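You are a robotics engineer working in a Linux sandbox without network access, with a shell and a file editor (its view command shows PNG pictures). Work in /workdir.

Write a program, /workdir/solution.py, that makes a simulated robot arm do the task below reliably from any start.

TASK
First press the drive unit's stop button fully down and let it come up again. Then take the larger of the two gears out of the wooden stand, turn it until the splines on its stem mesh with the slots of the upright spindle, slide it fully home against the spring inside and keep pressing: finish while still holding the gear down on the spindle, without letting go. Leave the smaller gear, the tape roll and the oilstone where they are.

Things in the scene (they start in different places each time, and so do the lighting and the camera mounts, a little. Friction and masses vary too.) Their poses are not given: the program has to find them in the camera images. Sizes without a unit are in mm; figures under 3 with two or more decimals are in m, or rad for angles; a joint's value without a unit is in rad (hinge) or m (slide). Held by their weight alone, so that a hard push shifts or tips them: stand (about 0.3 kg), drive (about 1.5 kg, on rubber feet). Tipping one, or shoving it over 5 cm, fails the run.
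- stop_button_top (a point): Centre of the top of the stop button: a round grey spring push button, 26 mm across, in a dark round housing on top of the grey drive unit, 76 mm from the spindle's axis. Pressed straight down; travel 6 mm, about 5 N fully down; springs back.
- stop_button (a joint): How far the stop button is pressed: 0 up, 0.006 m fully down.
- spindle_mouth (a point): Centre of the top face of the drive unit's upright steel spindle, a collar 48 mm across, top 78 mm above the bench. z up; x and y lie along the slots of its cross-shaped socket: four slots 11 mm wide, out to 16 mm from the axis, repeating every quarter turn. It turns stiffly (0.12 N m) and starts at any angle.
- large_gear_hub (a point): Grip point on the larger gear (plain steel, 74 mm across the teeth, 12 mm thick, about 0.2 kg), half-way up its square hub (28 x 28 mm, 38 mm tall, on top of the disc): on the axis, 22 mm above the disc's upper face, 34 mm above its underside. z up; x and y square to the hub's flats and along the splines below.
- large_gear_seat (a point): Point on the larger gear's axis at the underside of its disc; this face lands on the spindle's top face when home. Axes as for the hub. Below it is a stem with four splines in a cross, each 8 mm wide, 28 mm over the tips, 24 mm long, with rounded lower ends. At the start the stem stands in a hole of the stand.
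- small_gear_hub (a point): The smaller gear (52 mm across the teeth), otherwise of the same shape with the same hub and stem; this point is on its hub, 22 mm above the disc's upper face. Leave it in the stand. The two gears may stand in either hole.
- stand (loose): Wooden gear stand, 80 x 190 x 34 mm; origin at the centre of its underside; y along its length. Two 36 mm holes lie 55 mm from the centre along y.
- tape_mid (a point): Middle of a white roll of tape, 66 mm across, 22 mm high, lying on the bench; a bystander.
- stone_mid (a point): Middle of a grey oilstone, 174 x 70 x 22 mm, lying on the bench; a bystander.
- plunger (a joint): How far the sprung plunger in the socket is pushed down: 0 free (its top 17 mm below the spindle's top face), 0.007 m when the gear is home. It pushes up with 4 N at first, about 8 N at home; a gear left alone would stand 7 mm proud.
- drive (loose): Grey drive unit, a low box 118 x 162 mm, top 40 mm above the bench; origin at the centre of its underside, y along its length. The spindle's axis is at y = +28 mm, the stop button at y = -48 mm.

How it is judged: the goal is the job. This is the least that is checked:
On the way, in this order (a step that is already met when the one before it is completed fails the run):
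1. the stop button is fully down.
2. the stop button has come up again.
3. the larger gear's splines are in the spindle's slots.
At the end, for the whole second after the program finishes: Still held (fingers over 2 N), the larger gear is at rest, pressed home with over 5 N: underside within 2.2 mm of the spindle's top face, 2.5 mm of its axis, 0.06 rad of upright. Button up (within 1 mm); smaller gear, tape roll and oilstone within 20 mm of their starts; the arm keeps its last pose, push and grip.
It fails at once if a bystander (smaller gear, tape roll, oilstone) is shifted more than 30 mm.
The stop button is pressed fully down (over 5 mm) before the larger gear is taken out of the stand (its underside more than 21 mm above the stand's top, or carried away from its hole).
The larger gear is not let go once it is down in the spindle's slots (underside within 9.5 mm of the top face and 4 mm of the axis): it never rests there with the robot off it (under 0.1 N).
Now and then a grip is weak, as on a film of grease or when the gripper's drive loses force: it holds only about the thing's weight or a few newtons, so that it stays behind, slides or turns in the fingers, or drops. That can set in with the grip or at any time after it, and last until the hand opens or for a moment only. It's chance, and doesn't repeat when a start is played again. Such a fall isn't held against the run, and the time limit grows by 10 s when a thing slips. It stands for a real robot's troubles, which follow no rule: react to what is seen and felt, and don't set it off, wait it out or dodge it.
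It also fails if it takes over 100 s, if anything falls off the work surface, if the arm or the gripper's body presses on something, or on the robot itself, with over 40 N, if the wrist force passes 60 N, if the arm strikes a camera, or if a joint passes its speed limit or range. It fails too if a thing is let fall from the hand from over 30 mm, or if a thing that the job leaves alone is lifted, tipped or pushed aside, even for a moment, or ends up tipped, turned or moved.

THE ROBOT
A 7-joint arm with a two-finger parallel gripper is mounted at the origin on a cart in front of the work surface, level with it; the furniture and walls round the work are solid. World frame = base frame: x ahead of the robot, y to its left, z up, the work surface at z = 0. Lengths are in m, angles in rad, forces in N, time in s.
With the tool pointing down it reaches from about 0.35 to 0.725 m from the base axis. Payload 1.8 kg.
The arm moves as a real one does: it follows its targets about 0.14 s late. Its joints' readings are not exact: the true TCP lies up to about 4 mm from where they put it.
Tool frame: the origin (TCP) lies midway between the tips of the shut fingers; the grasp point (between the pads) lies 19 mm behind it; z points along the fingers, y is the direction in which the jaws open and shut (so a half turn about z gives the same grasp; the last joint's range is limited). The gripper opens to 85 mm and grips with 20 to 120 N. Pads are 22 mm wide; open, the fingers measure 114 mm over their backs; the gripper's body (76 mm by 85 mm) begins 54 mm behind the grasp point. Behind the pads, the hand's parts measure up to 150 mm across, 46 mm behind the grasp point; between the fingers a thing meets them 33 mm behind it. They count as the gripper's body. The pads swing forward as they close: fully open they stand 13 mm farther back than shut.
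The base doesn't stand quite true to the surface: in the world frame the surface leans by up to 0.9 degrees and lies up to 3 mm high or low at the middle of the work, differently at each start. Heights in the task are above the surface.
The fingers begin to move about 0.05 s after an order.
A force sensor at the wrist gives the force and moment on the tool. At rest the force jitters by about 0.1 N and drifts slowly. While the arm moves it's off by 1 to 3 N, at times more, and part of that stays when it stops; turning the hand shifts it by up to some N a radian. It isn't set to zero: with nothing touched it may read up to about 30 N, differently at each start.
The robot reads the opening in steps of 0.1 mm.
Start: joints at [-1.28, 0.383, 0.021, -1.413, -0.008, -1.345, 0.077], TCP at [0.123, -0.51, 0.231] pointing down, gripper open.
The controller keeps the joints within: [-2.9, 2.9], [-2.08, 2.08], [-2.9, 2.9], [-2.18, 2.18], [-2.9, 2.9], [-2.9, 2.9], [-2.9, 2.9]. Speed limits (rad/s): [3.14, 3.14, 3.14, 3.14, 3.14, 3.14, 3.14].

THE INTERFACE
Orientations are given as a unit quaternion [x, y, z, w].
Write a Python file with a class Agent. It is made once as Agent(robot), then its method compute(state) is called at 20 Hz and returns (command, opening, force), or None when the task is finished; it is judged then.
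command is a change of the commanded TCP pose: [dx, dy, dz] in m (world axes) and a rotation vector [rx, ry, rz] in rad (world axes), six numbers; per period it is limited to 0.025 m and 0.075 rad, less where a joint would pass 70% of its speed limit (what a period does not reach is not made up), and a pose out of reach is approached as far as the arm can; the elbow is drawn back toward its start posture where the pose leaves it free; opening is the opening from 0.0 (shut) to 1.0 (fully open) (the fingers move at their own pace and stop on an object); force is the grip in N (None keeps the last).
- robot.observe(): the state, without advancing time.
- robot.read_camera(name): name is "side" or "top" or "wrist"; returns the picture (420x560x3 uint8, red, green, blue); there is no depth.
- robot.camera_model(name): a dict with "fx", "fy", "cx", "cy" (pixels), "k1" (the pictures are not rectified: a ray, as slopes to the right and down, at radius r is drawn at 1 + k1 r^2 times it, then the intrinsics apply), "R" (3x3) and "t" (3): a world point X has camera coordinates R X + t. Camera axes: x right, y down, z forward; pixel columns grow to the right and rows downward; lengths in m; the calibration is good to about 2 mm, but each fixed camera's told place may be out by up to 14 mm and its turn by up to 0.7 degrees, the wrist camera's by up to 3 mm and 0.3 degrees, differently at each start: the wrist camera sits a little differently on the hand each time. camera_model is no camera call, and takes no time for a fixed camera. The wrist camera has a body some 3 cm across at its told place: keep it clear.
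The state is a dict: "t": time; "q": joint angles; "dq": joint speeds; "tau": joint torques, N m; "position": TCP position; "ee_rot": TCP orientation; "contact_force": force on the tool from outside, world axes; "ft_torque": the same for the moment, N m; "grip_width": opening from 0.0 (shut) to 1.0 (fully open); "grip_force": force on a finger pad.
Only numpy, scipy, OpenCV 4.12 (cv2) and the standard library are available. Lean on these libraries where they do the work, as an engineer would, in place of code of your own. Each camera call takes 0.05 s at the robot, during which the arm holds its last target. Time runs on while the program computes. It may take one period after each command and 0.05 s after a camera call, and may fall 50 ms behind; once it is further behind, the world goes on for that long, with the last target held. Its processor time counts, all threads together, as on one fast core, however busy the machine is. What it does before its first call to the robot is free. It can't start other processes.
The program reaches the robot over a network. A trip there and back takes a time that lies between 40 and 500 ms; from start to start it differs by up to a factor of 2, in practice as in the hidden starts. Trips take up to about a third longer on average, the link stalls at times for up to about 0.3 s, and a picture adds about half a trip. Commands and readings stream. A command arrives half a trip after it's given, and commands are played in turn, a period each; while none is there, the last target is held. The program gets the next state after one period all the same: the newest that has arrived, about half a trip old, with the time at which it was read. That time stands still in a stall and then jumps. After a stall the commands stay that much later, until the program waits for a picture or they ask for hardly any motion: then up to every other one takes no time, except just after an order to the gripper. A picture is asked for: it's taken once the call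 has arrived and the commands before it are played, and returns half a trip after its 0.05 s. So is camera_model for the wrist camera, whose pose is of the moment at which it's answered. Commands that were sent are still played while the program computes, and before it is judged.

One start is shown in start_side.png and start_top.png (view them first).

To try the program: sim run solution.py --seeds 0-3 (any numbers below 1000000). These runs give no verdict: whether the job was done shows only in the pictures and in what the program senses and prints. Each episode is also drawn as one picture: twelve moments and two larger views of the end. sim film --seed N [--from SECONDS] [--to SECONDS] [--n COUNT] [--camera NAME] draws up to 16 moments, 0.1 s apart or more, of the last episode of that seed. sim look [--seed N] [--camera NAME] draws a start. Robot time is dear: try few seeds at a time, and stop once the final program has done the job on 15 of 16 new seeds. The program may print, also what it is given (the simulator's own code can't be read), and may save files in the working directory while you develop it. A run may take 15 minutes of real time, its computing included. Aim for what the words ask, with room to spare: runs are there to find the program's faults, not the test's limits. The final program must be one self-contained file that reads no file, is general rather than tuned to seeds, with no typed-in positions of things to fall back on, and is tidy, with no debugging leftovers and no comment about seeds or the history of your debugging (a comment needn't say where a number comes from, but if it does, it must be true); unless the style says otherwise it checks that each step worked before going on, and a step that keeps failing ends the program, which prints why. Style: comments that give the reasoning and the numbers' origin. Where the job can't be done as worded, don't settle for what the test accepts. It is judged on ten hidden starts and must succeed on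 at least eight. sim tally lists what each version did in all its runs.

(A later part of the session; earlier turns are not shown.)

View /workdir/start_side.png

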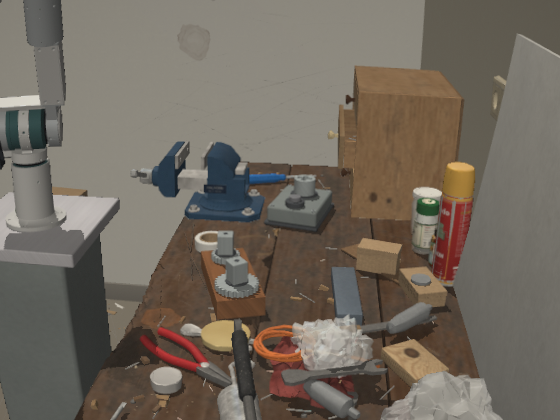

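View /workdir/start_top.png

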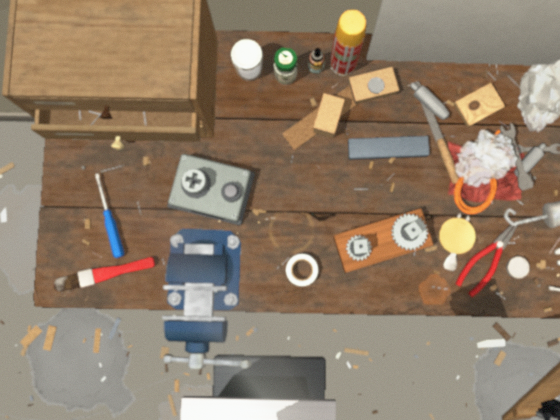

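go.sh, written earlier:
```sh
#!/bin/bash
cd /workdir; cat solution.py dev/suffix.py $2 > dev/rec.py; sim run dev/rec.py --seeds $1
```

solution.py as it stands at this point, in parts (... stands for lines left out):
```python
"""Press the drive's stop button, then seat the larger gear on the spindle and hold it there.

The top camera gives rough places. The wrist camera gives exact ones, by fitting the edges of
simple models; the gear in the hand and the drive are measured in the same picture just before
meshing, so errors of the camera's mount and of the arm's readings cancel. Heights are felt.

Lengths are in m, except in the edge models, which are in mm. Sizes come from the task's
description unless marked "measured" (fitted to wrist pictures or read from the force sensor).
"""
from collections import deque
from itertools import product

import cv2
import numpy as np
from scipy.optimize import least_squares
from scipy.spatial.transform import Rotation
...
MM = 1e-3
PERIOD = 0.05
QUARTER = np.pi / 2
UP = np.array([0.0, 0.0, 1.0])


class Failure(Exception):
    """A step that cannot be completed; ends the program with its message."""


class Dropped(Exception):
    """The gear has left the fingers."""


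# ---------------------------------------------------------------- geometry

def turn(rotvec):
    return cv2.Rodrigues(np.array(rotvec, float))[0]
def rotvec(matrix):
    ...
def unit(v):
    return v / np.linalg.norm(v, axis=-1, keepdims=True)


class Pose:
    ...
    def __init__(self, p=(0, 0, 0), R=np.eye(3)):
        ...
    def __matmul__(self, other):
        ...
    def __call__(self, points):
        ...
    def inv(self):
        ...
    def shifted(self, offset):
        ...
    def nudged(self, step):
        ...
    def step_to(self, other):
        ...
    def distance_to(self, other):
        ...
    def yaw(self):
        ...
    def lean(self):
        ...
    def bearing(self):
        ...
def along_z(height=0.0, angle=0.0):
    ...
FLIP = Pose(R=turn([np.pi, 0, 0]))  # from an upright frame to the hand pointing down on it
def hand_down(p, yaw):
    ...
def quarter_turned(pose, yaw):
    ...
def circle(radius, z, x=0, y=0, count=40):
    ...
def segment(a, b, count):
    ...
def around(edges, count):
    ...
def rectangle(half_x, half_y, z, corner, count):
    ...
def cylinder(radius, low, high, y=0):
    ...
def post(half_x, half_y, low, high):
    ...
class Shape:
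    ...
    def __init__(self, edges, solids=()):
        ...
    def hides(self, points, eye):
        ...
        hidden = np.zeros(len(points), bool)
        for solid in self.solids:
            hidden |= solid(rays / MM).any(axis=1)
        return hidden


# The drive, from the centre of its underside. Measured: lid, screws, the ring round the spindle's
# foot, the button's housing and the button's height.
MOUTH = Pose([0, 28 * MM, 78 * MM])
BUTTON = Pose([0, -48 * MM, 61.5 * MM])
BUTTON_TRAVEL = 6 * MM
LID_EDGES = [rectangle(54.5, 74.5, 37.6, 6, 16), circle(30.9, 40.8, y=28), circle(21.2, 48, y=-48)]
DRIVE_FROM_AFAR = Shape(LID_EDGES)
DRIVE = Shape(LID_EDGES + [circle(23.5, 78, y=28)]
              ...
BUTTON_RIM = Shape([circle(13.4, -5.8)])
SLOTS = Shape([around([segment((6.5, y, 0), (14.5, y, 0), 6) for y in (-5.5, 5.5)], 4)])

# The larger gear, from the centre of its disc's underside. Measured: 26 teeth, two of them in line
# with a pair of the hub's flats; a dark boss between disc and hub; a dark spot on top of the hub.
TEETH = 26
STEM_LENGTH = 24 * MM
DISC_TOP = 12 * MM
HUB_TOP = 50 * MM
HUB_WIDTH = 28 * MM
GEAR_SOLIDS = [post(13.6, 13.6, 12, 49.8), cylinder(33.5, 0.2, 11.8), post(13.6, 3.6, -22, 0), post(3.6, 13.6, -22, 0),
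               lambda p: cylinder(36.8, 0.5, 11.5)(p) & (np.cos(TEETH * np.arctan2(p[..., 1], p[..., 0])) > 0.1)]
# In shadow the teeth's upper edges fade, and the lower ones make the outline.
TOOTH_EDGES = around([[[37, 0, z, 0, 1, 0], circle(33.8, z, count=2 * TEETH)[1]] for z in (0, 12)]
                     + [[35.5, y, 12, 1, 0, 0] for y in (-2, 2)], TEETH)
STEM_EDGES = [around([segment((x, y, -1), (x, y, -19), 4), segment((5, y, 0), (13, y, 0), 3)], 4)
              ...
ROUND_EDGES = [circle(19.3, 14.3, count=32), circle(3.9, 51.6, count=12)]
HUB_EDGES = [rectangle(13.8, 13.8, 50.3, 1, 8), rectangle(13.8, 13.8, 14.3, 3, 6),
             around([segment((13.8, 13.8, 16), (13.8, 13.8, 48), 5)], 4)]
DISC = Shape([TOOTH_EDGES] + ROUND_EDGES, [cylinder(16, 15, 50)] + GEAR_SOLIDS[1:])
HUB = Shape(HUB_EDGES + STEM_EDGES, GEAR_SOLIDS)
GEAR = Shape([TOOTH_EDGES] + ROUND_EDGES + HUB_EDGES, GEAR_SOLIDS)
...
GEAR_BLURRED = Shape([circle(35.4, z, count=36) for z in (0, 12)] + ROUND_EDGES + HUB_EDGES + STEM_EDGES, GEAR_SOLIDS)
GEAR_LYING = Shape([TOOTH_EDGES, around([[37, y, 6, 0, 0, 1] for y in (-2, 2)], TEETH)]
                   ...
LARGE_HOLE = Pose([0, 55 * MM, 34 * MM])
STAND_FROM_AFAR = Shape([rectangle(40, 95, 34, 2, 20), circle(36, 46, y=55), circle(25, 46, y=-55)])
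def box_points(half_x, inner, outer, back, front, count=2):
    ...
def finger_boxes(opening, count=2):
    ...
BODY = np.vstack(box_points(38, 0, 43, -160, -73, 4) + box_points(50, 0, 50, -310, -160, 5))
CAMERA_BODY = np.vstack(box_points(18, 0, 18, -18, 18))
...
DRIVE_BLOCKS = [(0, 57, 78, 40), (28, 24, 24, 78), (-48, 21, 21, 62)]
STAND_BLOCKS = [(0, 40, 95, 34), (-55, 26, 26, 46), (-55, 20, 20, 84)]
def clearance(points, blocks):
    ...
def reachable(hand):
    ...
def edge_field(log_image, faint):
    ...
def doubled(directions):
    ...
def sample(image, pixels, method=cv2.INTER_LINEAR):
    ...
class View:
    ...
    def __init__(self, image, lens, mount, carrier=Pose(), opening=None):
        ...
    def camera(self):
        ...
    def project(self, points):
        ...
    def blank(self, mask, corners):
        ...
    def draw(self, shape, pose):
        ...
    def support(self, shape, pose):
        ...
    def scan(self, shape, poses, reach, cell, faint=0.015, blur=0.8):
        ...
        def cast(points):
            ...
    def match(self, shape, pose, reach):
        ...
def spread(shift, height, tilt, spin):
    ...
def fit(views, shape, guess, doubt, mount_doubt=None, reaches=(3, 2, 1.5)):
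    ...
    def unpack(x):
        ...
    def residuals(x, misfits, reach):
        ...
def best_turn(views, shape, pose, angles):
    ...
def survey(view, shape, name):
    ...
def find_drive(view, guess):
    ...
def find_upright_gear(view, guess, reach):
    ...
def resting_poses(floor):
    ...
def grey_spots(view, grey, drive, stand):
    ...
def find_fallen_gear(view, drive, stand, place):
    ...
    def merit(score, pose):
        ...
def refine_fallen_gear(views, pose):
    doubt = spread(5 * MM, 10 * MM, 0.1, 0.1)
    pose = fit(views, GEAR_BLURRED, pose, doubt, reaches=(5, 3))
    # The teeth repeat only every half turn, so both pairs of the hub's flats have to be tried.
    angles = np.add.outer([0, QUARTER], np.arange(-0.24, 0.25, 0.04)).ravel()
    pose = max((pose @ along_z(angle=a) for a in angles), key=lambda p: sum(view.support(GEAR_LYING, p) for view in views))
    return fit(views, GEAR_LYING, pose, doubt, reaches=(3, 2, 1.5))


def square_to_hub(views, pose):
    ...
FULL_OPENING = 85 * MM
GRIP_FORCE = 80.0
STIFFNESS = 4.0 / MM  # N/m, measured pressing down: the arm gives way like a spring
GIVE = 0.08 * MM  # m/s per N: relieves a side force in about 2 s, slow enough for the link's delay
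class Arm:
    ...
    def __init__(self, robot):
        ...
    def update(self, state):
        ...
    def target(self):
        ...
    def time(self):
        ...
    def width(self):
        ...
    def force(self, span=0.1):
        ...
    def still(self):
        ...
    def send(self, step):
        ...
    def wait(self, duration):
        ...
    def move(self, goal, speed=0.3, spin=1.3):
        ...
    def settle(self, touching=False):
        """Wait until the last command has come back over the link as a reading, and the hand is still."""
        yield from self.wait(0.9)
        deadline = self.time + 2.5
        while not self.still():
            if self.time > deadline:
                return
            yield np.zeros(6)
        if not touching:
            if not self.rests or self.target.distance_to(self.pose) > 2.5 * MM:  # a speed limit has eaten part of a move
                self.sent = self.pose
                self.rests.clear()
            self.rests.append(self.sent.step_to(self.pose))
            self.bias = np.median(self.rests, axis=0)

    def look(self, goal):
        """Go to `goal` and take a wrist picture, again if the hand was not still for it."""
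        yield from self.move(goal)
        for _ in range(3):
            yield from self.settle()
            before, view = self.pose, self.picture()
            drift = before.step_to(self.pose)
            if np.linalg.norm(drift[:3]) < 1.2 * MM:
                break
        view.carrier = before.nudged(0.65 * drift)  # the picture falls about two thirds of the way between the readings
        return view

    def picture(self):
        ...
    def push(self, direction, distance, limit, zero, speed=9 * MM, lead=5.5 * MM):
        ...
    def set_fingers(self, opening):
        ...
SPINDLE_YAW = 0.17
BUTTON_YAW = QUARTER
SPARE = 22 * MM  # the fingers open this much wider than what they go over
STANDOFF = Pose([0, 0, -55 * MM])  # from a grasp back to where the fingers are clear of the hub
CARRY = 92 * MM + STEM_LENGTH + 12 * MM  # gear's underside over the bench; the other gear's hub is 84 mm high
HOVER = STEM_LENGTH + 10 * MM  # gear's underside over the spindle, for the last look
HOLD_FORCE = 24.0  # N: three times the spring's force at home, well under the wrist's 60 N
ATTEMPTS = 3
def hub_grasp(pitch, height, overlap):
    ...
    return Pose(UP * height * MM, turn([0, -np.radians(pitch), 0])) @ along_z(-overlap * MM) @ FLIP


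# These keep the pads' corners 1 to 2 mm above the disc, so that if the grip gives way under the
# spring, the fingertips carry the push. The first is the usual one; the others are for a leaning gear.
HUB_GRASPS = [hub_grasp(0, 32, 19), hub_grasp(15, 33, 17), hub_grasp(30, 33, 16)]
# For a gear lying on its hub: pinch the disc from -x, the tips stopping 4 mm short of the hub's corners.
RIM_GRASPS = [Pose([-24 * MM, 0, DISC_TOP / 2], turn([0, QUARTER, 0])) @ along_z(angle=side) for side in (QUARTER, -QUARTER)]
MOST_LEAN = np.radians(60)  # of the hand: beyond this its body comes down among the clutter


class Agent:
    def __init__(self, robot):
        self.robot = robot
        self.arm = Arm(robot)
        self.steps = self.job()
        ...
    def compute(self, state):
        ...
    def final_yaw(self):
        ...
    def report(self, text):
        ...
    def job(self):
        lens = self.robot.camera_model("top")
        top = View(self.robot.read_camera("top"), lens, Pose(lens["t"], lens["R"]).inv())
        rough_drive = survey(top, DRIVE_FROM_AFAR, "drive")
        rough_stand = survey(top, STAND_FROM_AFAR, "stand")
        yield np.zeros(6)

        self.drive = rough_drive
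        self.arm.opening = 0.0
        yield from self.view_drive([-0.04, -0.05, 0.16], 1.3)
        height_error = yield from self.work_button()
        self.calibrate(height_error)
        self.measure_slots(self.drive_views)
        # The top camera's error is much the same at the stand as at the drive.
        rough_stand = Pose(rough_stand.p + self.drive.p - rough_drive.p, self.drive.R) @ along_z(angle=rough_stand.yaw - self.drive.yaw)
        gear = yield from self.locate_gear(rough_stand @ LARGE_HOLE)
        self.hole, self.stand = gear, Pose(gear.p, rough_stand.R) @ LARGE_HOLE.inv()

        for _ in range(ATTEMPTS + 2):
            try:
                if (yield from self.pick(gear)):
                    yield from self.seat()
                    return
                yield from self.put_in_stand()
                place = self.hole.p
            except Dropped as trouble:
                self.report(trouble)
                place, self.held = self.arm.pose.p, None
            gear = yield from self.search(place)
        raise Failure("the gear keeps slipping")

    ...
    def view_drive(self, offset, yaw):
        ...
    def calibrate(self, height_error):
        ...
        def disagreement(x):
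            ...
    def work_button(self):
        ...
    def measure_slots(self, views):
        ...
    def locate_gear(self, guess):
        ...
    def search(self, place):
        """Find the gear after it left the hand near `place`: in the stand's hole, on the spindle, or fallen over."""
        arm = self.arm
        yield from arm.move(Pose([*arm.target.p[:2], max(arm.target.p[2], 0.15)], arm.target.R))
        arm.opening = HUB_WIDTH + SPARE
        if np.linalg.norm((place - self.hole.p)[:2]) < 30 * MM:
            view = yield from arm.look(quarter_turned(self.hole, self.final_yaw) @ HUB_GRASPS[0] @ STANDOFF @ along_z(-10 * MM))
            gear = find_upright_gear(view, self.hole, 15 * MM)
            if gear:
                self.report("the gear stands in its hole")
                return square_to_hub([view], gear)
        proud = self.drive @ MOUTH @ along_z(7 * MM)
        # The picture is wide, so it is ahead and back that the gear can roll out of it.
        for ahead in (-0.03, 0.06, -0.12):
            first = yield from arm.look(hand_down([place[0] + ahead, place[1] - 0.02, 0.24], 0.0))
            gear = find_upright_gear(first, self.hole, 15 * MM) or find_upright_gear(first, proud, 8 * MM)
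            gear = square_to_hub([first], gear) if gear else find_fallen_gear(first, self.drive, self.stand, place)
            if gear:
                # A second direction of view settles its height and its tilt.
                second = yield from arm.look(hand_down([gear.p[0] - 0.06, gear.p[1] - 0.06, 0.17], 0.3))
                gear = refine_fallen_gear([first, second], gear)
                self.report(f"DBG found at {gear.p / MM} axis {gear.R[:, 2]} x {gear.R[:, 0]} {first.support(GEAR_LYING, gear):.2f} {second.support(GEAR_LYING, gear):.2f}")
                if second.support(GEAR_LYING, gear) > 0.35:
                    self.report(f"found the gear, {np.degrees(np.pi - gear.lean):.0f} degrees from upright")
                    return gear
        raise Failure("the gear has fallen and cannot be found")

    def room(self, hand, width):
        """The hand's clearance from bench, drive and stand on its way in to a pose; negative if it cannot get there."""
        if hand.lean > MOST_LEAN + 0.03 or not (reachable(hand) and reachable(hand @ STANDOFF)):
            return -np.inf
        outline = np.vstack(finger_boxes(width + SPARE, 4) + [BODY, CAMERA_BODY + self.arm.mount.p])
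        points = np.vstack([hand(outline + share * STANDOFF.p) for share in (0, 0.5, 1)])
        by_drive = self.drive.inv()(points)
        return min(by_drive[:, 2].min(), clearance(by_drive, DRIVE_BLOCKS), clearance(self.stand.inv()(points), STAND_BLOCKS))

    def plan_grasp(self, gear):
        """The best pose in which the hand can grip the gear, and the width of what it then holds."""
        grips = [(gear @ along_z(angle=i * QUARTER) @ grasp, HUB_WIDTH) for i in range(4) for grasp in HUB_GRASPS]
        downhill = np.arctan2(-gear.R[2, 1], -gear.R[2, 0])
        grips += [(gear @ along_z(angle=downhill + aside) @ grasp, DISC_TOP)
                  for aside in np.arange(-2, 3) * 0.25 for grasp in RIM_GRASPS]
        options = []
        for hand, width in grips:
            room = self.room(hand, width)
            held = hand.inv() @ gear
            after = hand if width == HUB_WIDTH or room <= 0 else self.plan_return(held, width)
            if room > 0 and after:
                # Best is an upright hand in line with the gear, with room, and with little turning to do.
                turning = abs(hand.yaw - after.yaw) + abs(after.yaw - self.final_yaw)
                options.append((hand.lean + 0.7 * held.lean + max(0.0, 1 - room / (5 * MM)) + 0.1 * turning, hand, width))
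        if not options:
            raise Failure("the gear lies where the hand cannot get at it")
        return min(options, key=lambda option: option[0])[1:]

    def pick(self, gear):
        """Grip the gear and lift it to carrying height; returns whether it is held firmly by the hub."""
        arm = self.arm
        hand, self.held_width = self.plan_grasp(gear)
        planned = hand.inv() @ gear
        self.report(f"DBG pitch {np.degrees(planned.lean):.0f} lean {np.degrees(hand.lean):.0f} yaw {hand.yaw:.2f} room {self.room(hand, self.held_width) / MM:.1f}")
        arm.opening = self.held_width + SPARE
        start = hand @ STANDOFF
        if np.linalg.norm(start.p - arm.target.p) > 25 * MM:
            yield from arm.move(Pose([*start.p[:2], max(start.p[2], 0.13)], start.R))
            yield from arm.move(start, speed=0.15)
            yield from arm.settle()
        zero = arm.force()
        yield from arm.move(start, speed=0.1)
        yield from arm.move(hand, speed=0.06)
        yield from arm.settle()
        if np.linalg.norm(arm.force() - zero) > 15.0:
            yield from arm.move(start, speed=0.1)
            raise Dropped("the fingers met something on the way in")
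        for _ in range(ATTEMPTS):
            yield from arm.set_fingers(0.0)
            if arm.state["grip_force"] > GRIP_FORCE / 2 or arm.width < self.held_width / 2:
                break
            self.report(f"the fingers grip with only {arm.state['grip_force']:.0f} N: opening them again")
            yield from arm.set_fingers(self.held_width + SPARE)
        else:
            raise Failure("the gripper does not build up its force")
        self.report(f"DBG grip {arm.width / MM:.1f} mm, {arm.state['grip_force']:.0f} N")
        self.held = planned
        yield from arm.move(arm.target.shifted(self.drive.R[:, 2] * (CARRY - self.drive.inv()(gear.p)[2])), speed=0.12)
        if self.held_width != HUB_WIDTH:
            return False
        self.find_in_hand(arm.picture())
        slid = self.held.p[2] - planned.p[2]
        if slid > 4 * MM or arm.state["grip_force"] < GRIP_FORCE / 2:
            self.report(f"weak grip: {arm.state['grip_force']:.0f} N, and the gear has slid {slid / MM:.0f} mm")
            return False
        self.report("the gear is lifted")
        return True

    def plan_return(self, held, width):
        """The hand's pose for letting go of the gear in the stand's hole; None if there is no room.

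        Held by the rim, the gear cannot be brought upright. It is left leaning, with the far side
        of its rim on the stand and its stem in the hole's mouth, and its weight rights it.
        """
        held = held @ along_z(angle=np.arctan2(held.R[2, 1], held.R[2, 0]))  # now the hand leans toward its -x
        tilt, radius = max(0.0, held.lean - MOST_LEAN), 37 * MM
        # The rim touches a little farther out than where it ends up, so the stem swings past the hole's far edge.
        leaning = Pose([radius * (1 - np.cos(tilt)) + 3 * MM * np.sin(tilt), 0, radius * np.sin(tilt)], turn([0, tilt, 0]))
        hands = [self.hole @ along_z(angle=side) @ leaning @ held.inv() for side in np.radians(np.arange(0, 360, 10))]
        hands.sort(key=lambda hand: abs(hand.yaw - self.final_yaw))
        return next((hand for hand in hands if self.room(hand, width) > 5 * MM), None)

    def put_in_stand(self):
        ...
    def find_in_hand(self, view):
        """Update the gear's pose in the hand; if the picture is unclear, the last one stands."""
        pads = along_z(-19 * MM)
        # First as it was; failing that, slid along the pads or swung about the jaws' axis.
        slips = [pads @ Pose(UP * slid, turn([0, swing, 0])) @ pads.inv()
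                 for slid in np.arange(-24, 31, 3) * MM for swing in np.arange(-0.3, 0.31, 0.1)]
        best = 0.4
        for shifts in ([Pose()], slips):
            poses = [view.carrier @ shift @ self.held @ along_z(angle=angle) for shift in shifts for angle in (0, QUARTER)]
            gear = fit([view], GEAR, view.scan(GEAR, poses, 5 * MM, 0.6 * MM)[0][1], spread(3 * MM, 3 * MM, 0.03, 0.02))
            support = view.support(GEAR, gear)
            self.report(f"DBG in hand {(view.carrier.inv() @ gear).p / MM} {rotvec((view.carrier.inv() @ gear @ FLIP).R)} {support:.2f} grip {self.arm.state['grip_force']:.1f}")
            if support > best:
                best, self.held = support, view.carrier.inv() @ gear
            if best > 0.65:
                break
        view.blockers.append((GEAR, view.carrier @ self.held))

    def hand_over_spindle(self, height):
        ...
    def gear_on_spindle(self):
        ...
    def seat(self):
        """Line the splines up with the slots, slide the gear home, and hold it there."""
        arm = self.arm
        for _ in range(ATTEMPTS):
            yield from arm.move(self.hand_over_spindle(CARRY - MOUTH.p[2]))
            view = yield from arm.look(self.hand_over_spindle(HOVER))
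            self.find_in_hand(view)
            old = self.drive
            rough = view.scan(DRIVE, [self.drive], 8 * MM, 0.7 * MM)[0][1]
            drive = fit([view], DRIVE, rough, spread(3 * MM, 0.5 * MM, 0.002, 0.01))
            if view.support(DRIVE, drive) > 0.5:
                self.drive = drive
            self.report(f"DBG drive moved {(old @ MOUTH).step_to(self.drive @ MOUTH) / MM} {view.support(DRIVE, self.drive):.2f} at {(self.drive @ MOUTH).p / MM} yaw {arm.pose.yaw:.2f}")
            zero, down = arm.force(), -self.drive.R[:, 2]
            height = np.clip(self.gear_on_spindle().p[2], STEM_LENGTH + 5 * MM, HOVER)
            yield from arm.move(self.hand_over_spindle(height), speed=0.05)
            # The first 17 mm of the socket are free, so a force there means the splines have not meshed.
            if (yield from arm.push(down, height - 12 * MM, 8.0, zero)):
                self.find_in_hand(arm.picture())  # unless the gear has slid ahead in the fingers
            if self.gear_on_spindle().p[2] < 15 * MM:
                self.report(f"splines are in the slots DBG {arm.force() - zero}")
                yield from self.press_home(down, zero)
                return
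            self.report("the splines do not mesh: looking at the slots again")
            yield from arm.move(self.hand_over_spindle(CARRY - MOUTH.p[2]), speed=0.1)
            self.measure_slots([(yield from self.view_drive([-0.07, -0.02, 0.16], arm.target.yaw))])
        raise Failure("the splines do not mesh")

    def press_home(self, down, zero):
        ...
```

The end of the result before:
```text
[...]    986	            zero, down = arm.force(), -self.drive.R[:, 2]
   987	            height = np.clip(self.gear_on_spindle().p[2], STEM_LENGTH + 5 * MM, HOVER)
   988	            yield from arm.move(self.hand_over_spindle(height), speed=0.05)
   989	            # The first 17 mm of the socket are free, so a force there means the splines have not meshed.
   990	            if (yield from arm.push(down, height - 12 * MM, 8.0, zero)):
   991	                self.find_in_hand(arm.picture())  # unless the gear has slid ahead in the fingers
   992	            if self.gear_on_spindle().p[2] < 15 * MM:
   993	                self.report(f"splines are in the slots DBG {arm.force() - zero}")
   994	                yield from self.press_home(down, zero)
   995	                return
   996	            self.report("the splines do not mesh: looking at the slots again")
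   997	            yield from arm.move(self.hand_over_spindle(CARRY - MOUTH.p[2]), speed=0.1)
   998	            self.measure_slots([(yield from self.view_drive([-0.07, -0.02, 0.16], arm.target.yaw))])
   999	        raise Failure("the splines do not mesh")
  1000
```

```bash
cd /workdir && cat -n solution.py | sed -n 755,790p; cat -n solution.py | sed -n 998,1025p; cat dev/go.sh; cat dev/suffix.py; sim tally | tail -30
```

```text
   755	
   756	        x = least_squares(disagreement, np.zeros(12), x_scale="jac").x
   757	        better = mount.nudged(x[6:] * doubt)
   758	        mount.p, mount.R = better.p, better.R
   759	        self.drive = fit(self.drive_views, DRIVE, self.drive.nudged(x[:6]), spread(5 * MM, 5 * MM, 0.02, 0.02),
   760	                         doubt / 2, (2, 1.5))
   761	        mount.p = mount.p - UP * height_error
   762	        self.drive = self.drive.shifted(UP * height_error)
   763	
   764	    def work_button(self):
   765	        """Press the button to its stop with the shut fingertips, and see that it comes up again.
   766	
   767	        Returns how much higher the stop was felt than seen.
   768	        """
   769	        arm = self.arm
   770	        for _ in range(ATTEMPTS):
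   771	            button = self.drive @ BUTTON
   772	            yield from arm.move(hand_down(button.p + UP * 50 * MM, BUTTON_YAW))
   773	            # From here the camera looks down into the spindle, its closest view of the slots.
   774	            self.drive_views.append((yield from arm.look(hand_down(button.p + UP * 8 * MM, BUTTON_YAW))))
   775	            zero = arm.force()
   776	            # Twice the button's 5 N can only come from a hard stop.
   777	            stopped = yield from arm.push(-UP, 25 * MM, 10.0, zero)
   778	            yield from arm.wait(0.2)
   779	            # A spring felt on the way to the stop tells the button from anything else.
   780	            stop = arm.pose.p[2]
   781	            stroke = [force[2] - zero[2] for _, pose, force in arm.history if 0.5 * MM < pose.p[2] - stop < 4 * MM]
   782	            pressed = stopped and abs(stop + BUTTON_TRAVEL - button.p[2]) < 5 * MM and len(stroke) > 0 and np.median(stroke) > 1.0
   783	            yield from arm.move(arm.target.shifted(UP * 55 * MM), speed=0.15)
   784	
   785	            # Seen from the side, a button left down would be drawn 2 pixels or more from its place.
   786	            view = yield from self.view_drive([-0.07, -0.08, 0.14], -0.6)
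   787	            button = self.drive @ BUTTON
   788	            rim = fit([view], BUTTON_RIM, button @ along_z(-BUTTON_TRAVEL / 2), spread(1e-6, 10 * MM, 1e-6, 1e-6))
   789	            risen = rim.p[2] > button.p[2] - BUTTON_TRAVEL / 2
   790	            self.report(f"DBG rim {(rim.p[2] - button.p[2]) / MM:.1f} height {(stop + BUTTON_TRAVEL - button.p[2]) / MM:.1f} stroke {np.median(stroke):.1f}")
   998	            self.measure_slots([(yield from self.view_drive([-0.07, -0.02, 0.16], arm.target.yaw))])
   999	        raise Failure("the splines do not mesh")
  1000	
  1001	    def press_home(self, down, zero):
  1002	        """Press until the picture shows the gear home and, after it, push and grip still read right."""
  1003	        arm = self.arm
  1004	        for _ in range(2 * ATTEMPTS):
  1005	            yield from arm.push(down, 45 * MM, 14.0, zero)
  1006	            yield from arm.settle(touching=True)
  1007	            force = (zero - arm.force()) @ down
  1008	            if abs(force - HOLD_FORCE) > 3.0:
  1009	                yield from arm.move(arm.target.shifted(down * (HOLD_FORCE - force) / STIFFNESS))
  1010	                yield from arm.wait(0.6)
  1011	            self.find_in_hand(arm.picture())
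  1012	            yield from arm.wait(0.2)
  1013	            gear, force = self.gear_on_spindle(), (zero - arm.force()) @ down
  1014	            if arm.state["grip_force"] < 4.0:
  1015	                self.report("the grip has gone slack: gripping again while the fingertips hold the gear down")
  1016	                yield from arm.set_fingers(HUB_WIDTH + 12 * MM)
  1017	                yield from arm.set_fingers(0.0)
  1018	                continue
  1019	            self.report(f"DBG gear at {gear.p / MM} tilt {gear.R[:2, 2]} force {arm.force() - zero}")
  1020	            if gear.p[2] < 1.2 * MM and force > 0.7 * HOLD_FORCE:
  1021	                self.report(f"the gear is home, held down with {force:.0f} N")
  1022	                return
  1023	        raise Failure("the gear does not stay home")
#!/bin/bash
cd /workdir; cat solution.py dev/suffix.py $2 > dev/rec.py; sim run dev/rec.py --seeds $1


# ---- development recorder
import pickle, time as _time, os as _os
np.set_printoptions(precision=2, suppress=True, linewidth=170)
_Agent = Agent
class _Rec:
    def __init__(s, r): s.r=r; s.pics=[]
    def observe(s): return s.r.observe()
    def camera_model(s,n): return s.r.camera_model(n)
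    def read_camera(s,n):
        im=s.r.read_camera(n); s.pics.append((n,im,dict(s.r.observe()), s.r.camera_model(n) if n!='wrist' else None)); return im
class Agent(_Agent):
    def __init__(s, robot):
        s.rec=_Rec(robot); s.log=[]; s.notes=[]
        super().__init__(s.rec)
        s.mount0=(s.arm.mount.p.copy(),s.arm.mount.R.copy())
        s.tag='%06d'%(abs(s.arm.state['contact_force'][0]*1e4)%1e6)
    def compute(s,st):
        t0=_time.process_time()
        try: c=super().compute(st)
        except Exception:
            import traceback; print(traceback.format_exc()); c=None
        s.log.append((dict(st),s.arm.target.p,s.arm.opening,_time.process_time()-t0))
        if c is None:
            print('tag',s.tag,'mount corr',(s.arm.mount.p-s.mount0[0])*1000,rotvec(s.arm.mount.R@s.mount0[1].T)*1000,'cpu',np.array([l[3] for l in s.log if l[3]>0.06]))
            pickle.dump(dict(pics=s.rec.pics,log=s.log,lens=s.arm.lens,mount0=s.mount0,mount=(s.arm.mount.p,s.arm.mount.R),drive=s.drive and (s.drive.p,s.drive.R),slots=s.slots and (s.slots.p,s.slots.R)),open('/workdir/data/run_%s.pkl'%s.tag,'wb'))
        return c
versions 1-2: 2 runs
version 3, dev/p2.py: 1 runs, on seeds 0; peak wrist force 20 N, highest fall 0 mm, largest shift of a thing to be left alone 0 mm
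version 4, dev/rec.py: 2 runs, on seeds 0-1; peak wrist force 23 N, highest fall 0 mm, largest shift of a thing to be left alone 0 mm
version 5, dev/rec.py: 1 runs, on seeds 1; peak wrist force 20 N, highest fall 33 mm, largest shift of a thing to be left alone 0 mm
version 6, dev/rec.py: 1 runs, on seeds 2; peak wrist force 24 N, highest fall 0 mm, largest shift of a thing to be left alone 0 mm
version 7, dev/rec.py: 3 runs, on seeds 3,20,23; peak wrist force 24 N, highest fall 0 mm, largest shift of a thing to be left alone 1 mm
version 8, dev/rec.py: 6 runs, on seeds 4-9; peak wrist force 24 N, highest fall 0 mm, largest shift of a thing to be left alone 1 mm
version 9, dev/rec.py: 3 runs, on seeds 1-2,5; peak wrist force 31 N, highest fall 75 mm, largest shift of a thing to be left alone 7 mm
version 10, dev/rec.py: 3 runs, on seeds 5,7,9; peak wrist force 22 N, highest fall 56 mm, largest shift of a thing to be left alone 9 mm
version 11, dev/rec.py: 1 runs, on seeds 9; peak wrist force 26 N, highest fall 56 mm, largest shift of a thing to be left alone 3 mm
version 12, dev/rec.py: 1 runs, on seeds 9; peak wrist force 21 N, highest fall 40 mm, largest shift of a thing to be left alone 1 mm
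version 13, dev/rec.py: 1 runs, on seeds 10; peak wrist force 21 N, highest fall 0 mm, largest shift of a thing to be left alone 0 mm
version 14, dev/rec.py: 1 runs, on seeds 11; peak wrist force 21 N, highest fall 9 mm, largest shift of a thing to be left alone 0 mm
The program as it stands hasn't run.
```

```bash
cd /workdir && cat > /tmp/dq.py <<'E'
import pickle,glob,os,numpy as np
np.set_printoptions(precision=3,suppress=True,linewidth=200)
for f in sorted(glob.glob('data/run_*.pkl'),key=os.path.getmtime)[-14:]:
    d=pickle.load(open(f,'rb'))
    L=d['log']; T=np.array([l[0]['t'] for l in L]); DQ=np.array([np.abs(l[0]['dq']).max() for l in L])
    out=[]
    for n,im,st,_ in d['pics'][1:9]:
        # last logged state before the gap
        i=np.searchsorted(T,st['t']-0.08)-1
        out.append('%4.1f:%.3f'%(T[i],DQ[max(0,i-2):i+1].max()))
    print(os.path.basename(f),' '.join(out))
E
python3 /tmp/dq.py
```

```text
run_231304.pkl  6.2:0.131 10.3:0.047 19.0:0.091 24.9:0.048 34.1:0.094 40.1:0.048 48.7:0.091 53.2:0.023
run_060082.pkl  5.6:0.135  9.2:0.050 17.1:0.096 21.1:0.030 23.9:0.008 29.2:0.270 32.6:0.003 39.2:0.001
run_174307.pkl  5.9:0.120  9.5:0.046 17.4:0.090 21.7:0.034 25.1:0.033 30.9:0.253 36.5:0.033 43.4:0.003
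run_142198.pkl  6.2:0.114 10.0:0.041 17.8:0.090 21.9:0.042 25.4:0.039 31.7:0.258 37.3:0.034 44.3:0.004
run_148506.pkl  6.5:0.110 10.4:0.039 17.9:0.092 22.3:0.031 25.8:0.008 31.1:0.257 36.6:0.011 43.7:0.002
run_067863.pkl  6.3:0.114 10.1:0.044 18.7:0.093 23.2:0.034 26.5:0.026 32.4:0.252 37.3:0.026 45.0:0.003
run_002121.pkl  7.0:0.115  9.2:0.068 13.5:0.027 22.1:0.095 27.0:0.039 31.0:0.018 36.6:0.256 42.9:0.036
run_019704.pkl  6.7:0.119 10.8:0.040 19.1:0.094 23.7:0.035 27.1:0.034 34.1:0.260 39.2:0.017 43.8:0.004
run_004886.pkl  5.6:0.134  9.1:0.053 16.4:0.093 20.4:0.029 24.1:0.018 29.7:0.260 35.2:0.016 46.1:0.009
run_030260.pkl  6.2:0.119 10.0:0.043 17.5:0.092 21.8:0.035 25.2:0.060 34.2:0.039 37.5:0.009 46.6:0.251
run_035598.pkl  5.9:0.120  9.4:0.046 17.2:0.092 21.3:0.037 23.7:0.019 29.2:0.262 34.5:0.010 42.1:0.008
run_066897.pkl  6.6:0.105 10.4:0.038 18.5:0.090 22.7:0.020 25.8:0.012 31.6:0.261 36.6:0.002 40.9:0.012
run_042044.pkl  7.1:0.099 11.5:0.034 20.1:0.096 23.7:0.030 27.3:0.026 33.9:0.263 37.9:0.009 41.8:0.018
run_099748.pkl  6.5:0.102  8.5:0.061 12.3:0.024 19.9:0.099 23.8:0.033 28.4:0.054 34.7:0.253 39.0:0.010
```

```bash
cd /workdir && cat > /tmp/dq2.py <<'E'
import pickle,glob,os,numpy as np,sys
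import matplotlib; matplotlib.use('Agg'); import matplotlib.pyplot as plt
fs=sorted(glob.glob('data/run_*.pkl'),key=os.path.getmtime)[-6:]
fig,ax=plt.subplots(len(fs),2,figsize=(16,14))
for r,f in enumerate(fs):
    d=pickle.load(open(f,'rb'))
    L=d['log']; T=np.array([l[0]['t'] for l in L]); P=np.array([l[0]['position'] for l in L]); DQ=np.array([np.abs(l[0]['dq']).max() for l in L])
    pics=[p[2] for p in d['pics'][1:]]
    b=[p for p in pics if 16<p['t']<21][0]
    for c,st in enumerate((pics[0],b)):
        m=(T>st['t']-2)&(T<st['t']+2.5); p0=P[np.searchsorted(T,st['t']-0.08)-1]
        ax[r,c].plot(T[m],(P[m]-p0)*1e3,'.-'); ax[r,c].plot(T[m],DQ[m]*30,'k'); ax[r,c].set_ylim(-5,5); ax[r,c].set_title(f); ax[r,c].grid()
        for s in pics:
            if abs(s['t']-st['t'])<2.5: ax[r,c].plot([s['t']]*3,(np.array(s['position'])-p0)*1e3,'rx')
plt.tight_layout(); plt.savefig('m.png',dpi=80)
E
python3 /tmp/dq2.py || echo nompl
```

```text
nompl
Traceback (most recent call last):
  File "/tmp/dq2.py", line 2, in <module>
    import matplotlib; matplotlib.use('Agg'); import matplotlib.pyplot as plt
    ^^^^^^^^^^^^^^^^^
ModuleNotFoundError: No module named 'matplotlib'
```

```bash
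cd /workdir && cat > /tmp/dq2.py <<'E'
import pickle,glob,os,numpy as np,sys
np.set_printoptions(precision=1,suppress=True,linewidth=200)
fs=sorted(glob.glob('data/run_*.pkl'),key=os.path.getmtime)[-4:]
for r,f in enumerate(fs):
    d=pickle.load(open(f,'rb'))
    L=d['log']; T=np.array([l[0]['t'] for l in L]); P=np.array([l[0]['position'] for l in L]); DQ=np.array([np.abs(l[0]['dq']).max() for l in L])
    pics=[p[2] for p in d['pics'][1:]]
    b=[p for p in pics if 16<p['t']<21][0]
    print(f)
    for c,st in enumerate((pics[0],b)):
        i0=np.searchsorted(T,st['t']-0.08)-1; p0=P[i0]
        idx=[i for i in range(i0-6,i0+(30 if r==3 and c==0 else 8),2 if not(r==3 and c==0) else 1)]
        print('  pic-after t=%.2f'%st['t'],(np.array(st['position'])-p0)*1e3)
        for i in idx: print('     %.2f'%T[i],(P[i]-p0)*1e3,'%.3f'%DQ[i])
E
python3 /tmp/dq2.py
```

```text
data/run_035598.pkl
  pic-after t=6.45 [0.1 0.2 0. ]
     5.57 [-0.2 -0.2  0. ] 0.129
     5.69 [-0.1 -0.1  0. ] 0.125
     5.78 [-0. -0.  0.] 0.120
     5.89 [0. 0. 0.] 0.115
     6.61 [0.1 0.8 0. ] 0.008
     6.72 [0.2 1.4 0. ] 0.011
     6.81 [0.3 2.  0. ] 0.013
  pic-after t=17.88 [-0. -0. -0.]
     16.88 [0.1 0.2 0.2] 0.102
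     17.00 [0.  0.  0.1] 0.097
     17.10 [0. 0. 0.] 0.092
     17.20 [0. 0. 0.] 0.088
     18.12 [-0.  0. -0.] 0.001
     18.23 [-0.   0.1 -0.1] 0.001
     18.32 [-0.   0.1 -0. ] 0.001
data/run_066897.pkl
  pic-after t=7.31 [0.  0.1 0. ]
     6.28 [-0.2 -0.2 -0. ] 0.114
     6.37 [-0.1  0.  -0. ] 0.111
     6.49 [-0.   0.1 -0. ] 0.105
     6.61 [0. 0. 0.] 0.101
     7.47 [0.  0.1 0. ] 0.001
     7.58 [0.  0.1 0. ] 0.001
     7.63 [0.  0.1 0. ] 0.001
  pic-after t=19.23 [ 0.  0. -0.]
     18.21 [ 0.  -0.1  0.1] 0.099
     18.29 [ 0.  -0.1  0. ] 0.093
     18.40 [-0. -0.  0.] 0.090
     18.47 [0. 0. 0.] 0.088
     19.47 [ 0.   0.1 -0. ] 0.001
     19.56 [ 0.   0.1 -0. ] 0.001
     19.66 [ 0.   0.1 -0. ] 0.001
data/run_042044.pkl
  pic-after t=8.17 [0.1 0.5 0. ]
     6.82 [-0.   0.5 -0. ] 0.110
     6.92 [-0.   0.1  0. ] 0.101
     7.03 [-0.   0.1 -0. ] 0.099
     7.12 [0. 0. 0.] 0.094
     8.31 [0.  0.4 0. ] 0.007
     8.43 [ 0.   0.4 -0. ] 0.004
     8.53 [0.  0.3 0. ] 0.005
  pic-after t=20.93 [ 0.  -0.  -0.1]
     19.77 [0.  0.1 0.2] 0.103
     19.88 [0.  0.1 0.1] 0.100
     19.98 [-0.  0.  0.] 0.096
     20.05 [0. 0. 0.] 0.093
     21.12 [ 0.  -0.  -0.1] 0.002
     21.32 [ 0.   0.  -0.1] 0.002
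     21.43 [ 0.   0.  -0.1] 0.001
data/run_099748.pkl
  pic-after t=7.17 [ 0.3  2.5 -0. ]
     6.14 [-0.  -0.3 -0. ] 0.114
     6.19 [ 0.  -0.4  0. ] 0.113
     6.24 [-0.  -0.3  0. ] 0.109
     6.29 [-0.  -0.1 -0. ] 0.106
     6.42 [ 0.  -0.1  0. ] 0.102
     6.47 [ 0. -0.  0.] 0.100
     6.52 [0. 0. 0.] 0.100
     7.25 [ 0.5  4.1 -0.1] 0.041
     7.29 [ 0.5  4.  -0. ] 0.028
     7.33 [ 0.4  4.1 -0. ] 0.029
     7.38 [ 0.3  3.8 -0.1] 0.021
     7.45 [ 0.3  2.8 -0. ] 0.014
     7.49 [ 0.3  2.4 -0. ] 0.018
     7.53 [ 0.3  1.9 -0. ] 0.022
     7.58 [ 0.3  1.1 -0. ] 0.020
     7.64 [ 0.1 -0.  -0. ] 0.046
     7.68 [ 0.2 -0.8  0. ] 0.053
     7.72 [ 0.3 -1.6  0. ] 0.084
     7.78 [ 0.3 -2.4  0.1] 0.080
     7.84 [ 0.2 -2.   0. ] 0.060
     7.90 [ 0.2 -1.1  0. ] 0.071
     7.95 [ 0.2 -0.2 -0. ] 0.067
     7.98 [ 0.2 -0.2 -0. ] 0.070
     8.03 [ 0.3 -0.2  0. ] 0.071
     8.09 [ 0.2 -0.2  0. ] 0.073
     8.14 [ 0.2 -0.3  0. ] 0.067
     8.18 [ 0.1 -0.2  0. ] 0.064
     8.23 [ 0.1 -0.  -0. ] 0.064
     8.28 [ 0.1 -0.   0. ] 0.064
     8.31 [ 0.1 -0.   0. ] 0.063
     8.36 [0.1 0.  0. ] 0.061
     8.44 [0. 0. 0.] 0.059
     8.47 [0. 0. 0.] 0.058
     9.17 [ 0. -0.  0.] 0.002
     9.19 [ 0. -0.  0.] 0.001
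     9.24 [ 0. -0.  0.] 0.002
  pic-after t=20.51 [-0.  -0.  -0.1]
     19.52 [0.5 0.4 0.6] 0.111
     19.70 [0.1 0.1 0.2] 0.103
     19.78 [0.1 0.1 0.1] 0.099
     19.90 [0. 0. 0.] 0.094
     20.78 [-0.   0.  -0.1] 0.002
     20.88 [-0.   0.  -0.1] 0.001
     20.98 [-0.   0.  -0.1] 0.002
```

```bash
cd /workdir && cp solution.py dev/solution_dbg.py && python3 - <<'E'
import re
s=open('solution.py').read()
s=s.replace('self.report(f"splines are in the slots DBG {arm.force() - zero}")','self.report("the splines are in the slots")')
s='\n'.join(l for l in s.split('\n') if 'DBG' not in l and l.strip()!='old = self.drive')
def rep(a,b):
    global s
    assert s.count(a)==1,(a,s.count(a))
    s=s.replace(a,b)
rep('''meshing, so errors of the camera's mount and of the arm's readings cancel. Heights are felt.
''','''meshing, so errors of the camera's mount and of the arm's readings cancel. Both pushes end on
force, not on position. A gear that slips is put back or looked for, and gripped again.
''')
rep('''    """The gear has left the fingers."""''','''    """The gear is not in the fingers as it should be, and has to be looked for."""''')
rep('''    return v / np.linalg.norm(v, axis=-1, keepdims=True)''','''    return v / np.maximum(np.linalg.norm(v, axis=-1, keepdims=True), 1e-12)''')
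rep('HUB_TOP = 50 * MM\n','')
rep('''# foot, the button's housing and the button's height.''','''# foot, the button's housing, the button's height, and its rim (given from the button's top).''')
rep('''    pose = max((pose @ along_z(angle=a) for a in angles), key=lambda p: sum(view.support(GEAR_LYING, p) for view in views))
''','''    turned = [pose @ along_z(angle=a) for a in angles]
    pose = max(turned, key=lambda trial: sum(view.support(GEAR_LYING, trial) for view in views))
''')
rep('''RIM_GRASPS = [Pose([-24 * MM, 0, DISC_TOP / 2], turn([0, QUARTER, 0])) @ along_z(angle=side) for side in (QUARTER, -QUARTER)]
''','''RIM_GRASPS = [Pose([-24 * MM, 0, DISC_TOP / 2], turn([0, QUARTER, 0])) @ along_z(angle=side)
              for side in (QUARTER, -QUARTER)]
''')
rep('''        rough_stand = Pose(rough_stand.p + self.drive.p - rough_drive.p, self.drive.R) @ along_z(angle=rough_stand.yaw - self.drive.yaw)
''','''        level = self.drive.R @ turn(UP * (rough_stand.yaw - self.drive.yaw))
        rough_stand = Pose(rough_stand.p + self.drive.p - rough_drive.p, level)
''')
rep('''            pressed = stopped and abs(stop + BUTTON_TRAVEL - button.p[2]) < 5 * MM and len(stroke) > 0 and np.median(stroke) > 1.0
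''','''            sprung = len(stroke) > 0 and np.median(stroke) > 1.0
            pressed = stopped and sprung and abs(stop + BUTTON_TRAVEL - button.p[2]) < 5 * MM
''')
rep('''            view = yield from arm.look(quarter_turned(self.hole, self.final_yaw) @ HUB_GRASPS[0] @ STANDOFF @ along_z(-10 * MM))
''','''            grasp = quarter_turned(self.hole, self.final_yaw) @ HUB_GRASPS[0]
            view = yield from arm.look(grasp @ STANDOFF @ along_z(-10 * MM))
''')
rep('''        by_drive = self.drive.inv()(points)
        return min(by_drive[:, 2].min(), clearance(by_drive, DRIVE_BLOCKS), clearance(self.stand.inv()(points), STAND_BLOCKS))
''','''        by_drive, by_stand = self.drive.inv()(points), self.stand.inv()(points)
        return min(by_drive[:, 2].min(), clearance(by_drive, DRIVE_BLOCKS), clearance(by_stand, STAND_BLOCKS))
''')
rep('''                options.append((hand.lean + 0.7 * held.lean + max(0.0, 1 - room / (5 * MM)) + 0.1 * turning, hand, width))
''','''                cramp = max(0.0, 1 - room / (5 * MM))
                options.append((hand.lean + 0.7 * held.lean + cramp + 0.1 * turning, hand, width))
''')
rep('''        yield from arm.move(arm.target.shifted(self.drive.R[:, 2] * (CARRY - self.drive.inv()(gear.p)[2])), speed=0.12)
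''','''        lift = CARRY - self.drive.inv()(gear.p)[2]
        yield from arm.move(arm.target.shifted(self.drive.R[:, 2] * lift), speed=0.12)
''')
rep('''            gear = fit([view], GEAR, view.scan(GEAR, poses, 5 * MM, 0.6 * MM)[0][1], spread(3 * MM, 3 * MM, 0.03, 0.02))
''','''            rough = view.scan(GEAR, poses, 5 * MM, 0.6 * MM)[0][1]
            gear = fit([view], GEAR, rough, spread(3 * MM, 3 * MM, 0.03, 0.02))
''')
rep('''        leaning = Pose([radius * (1 - np.cos(tilt)) + 3 * MM * np.sin(tilt), 0, radius * np.sin(tilt)], turn([0, tilt, 0]))
''','''        outward = radius * (1 - np.cos(tilt)) + 3 * MM * np.sin(tilt)
        leaning = Pose([outward, 0, radius * np.sin(tilt)], turn([0, tilt, 0]))
''')
rep('''            if not self.rests or self.target.distance_to(self.pose) > 2.5 * MM:  # a speed limit has eaten part of a move
''','''            # Resting far from the target means that a speed limit has cut a move short: start the sum afresh.
            if not self.rests or self.target.distance_to(self.pose) > 2.5 * MM:
''')
rep('''        view.carrier = before.nudged(0.65 * drift)  # the picture falls about two thirds of the way between the readings
''','''        view.carrier = before.nudged(0.65 * drift)  # the picture is taken about two thirds of the way between
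''')
open('solution.py','w').write(s)
E
awk 'length>120{print FILENAME": "FNR": "length": "$0}' solution.py
python3 - <<'E'
import ast,collections,re
s=open('/workdir/solution.py').read()
t=ast.parse(s)
names=set()
for n in ast.walk(t):
    if isinstance(n,(ast.FunctionDef,ast.ClassDef)): names.add(n.name)
    if isinstance(n,ast.Name) and isinstance(n.ctx,ast.Store): names.add(n.id)
    if isinstance(n,ast.Attribute) and isinstance(n.ctx,ast.Store): names.add(n.attr)
    if isinstance(n,ast.arg): names.add(n.arg)
loads=collections.Counter()
for n in ast.walk(t):
    if isinstance(n,ast.Name) and isinstance(n.ctx,ast.Load): loads[n.id]+=1
    if isinstance(n,ast.Attribute) and isinstance(n.ctx,ast.Load): loads[n.attr]+=1
print([n for n in names if not loads[n]])
E
grep -n -i "dbg\|seed\|debug" solution.py; wc -l solution.py
```

```text
solution.py: 445: 121:         poses += [floor @ along_z(angle=side) @ lying for side in np.radians(np.arange(0, 360 if tilt % 180 else 1, 15))]
solution.py: 958: 123:             poses = [view.carrier @ shift @ self.held @ along_z(angle=angle) for shift in shifts for angle in (0, QUARTER)]
['__init__', '__matmul__', 'compute', '_', '__call__', 'Agent']
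1024 solution.py
```

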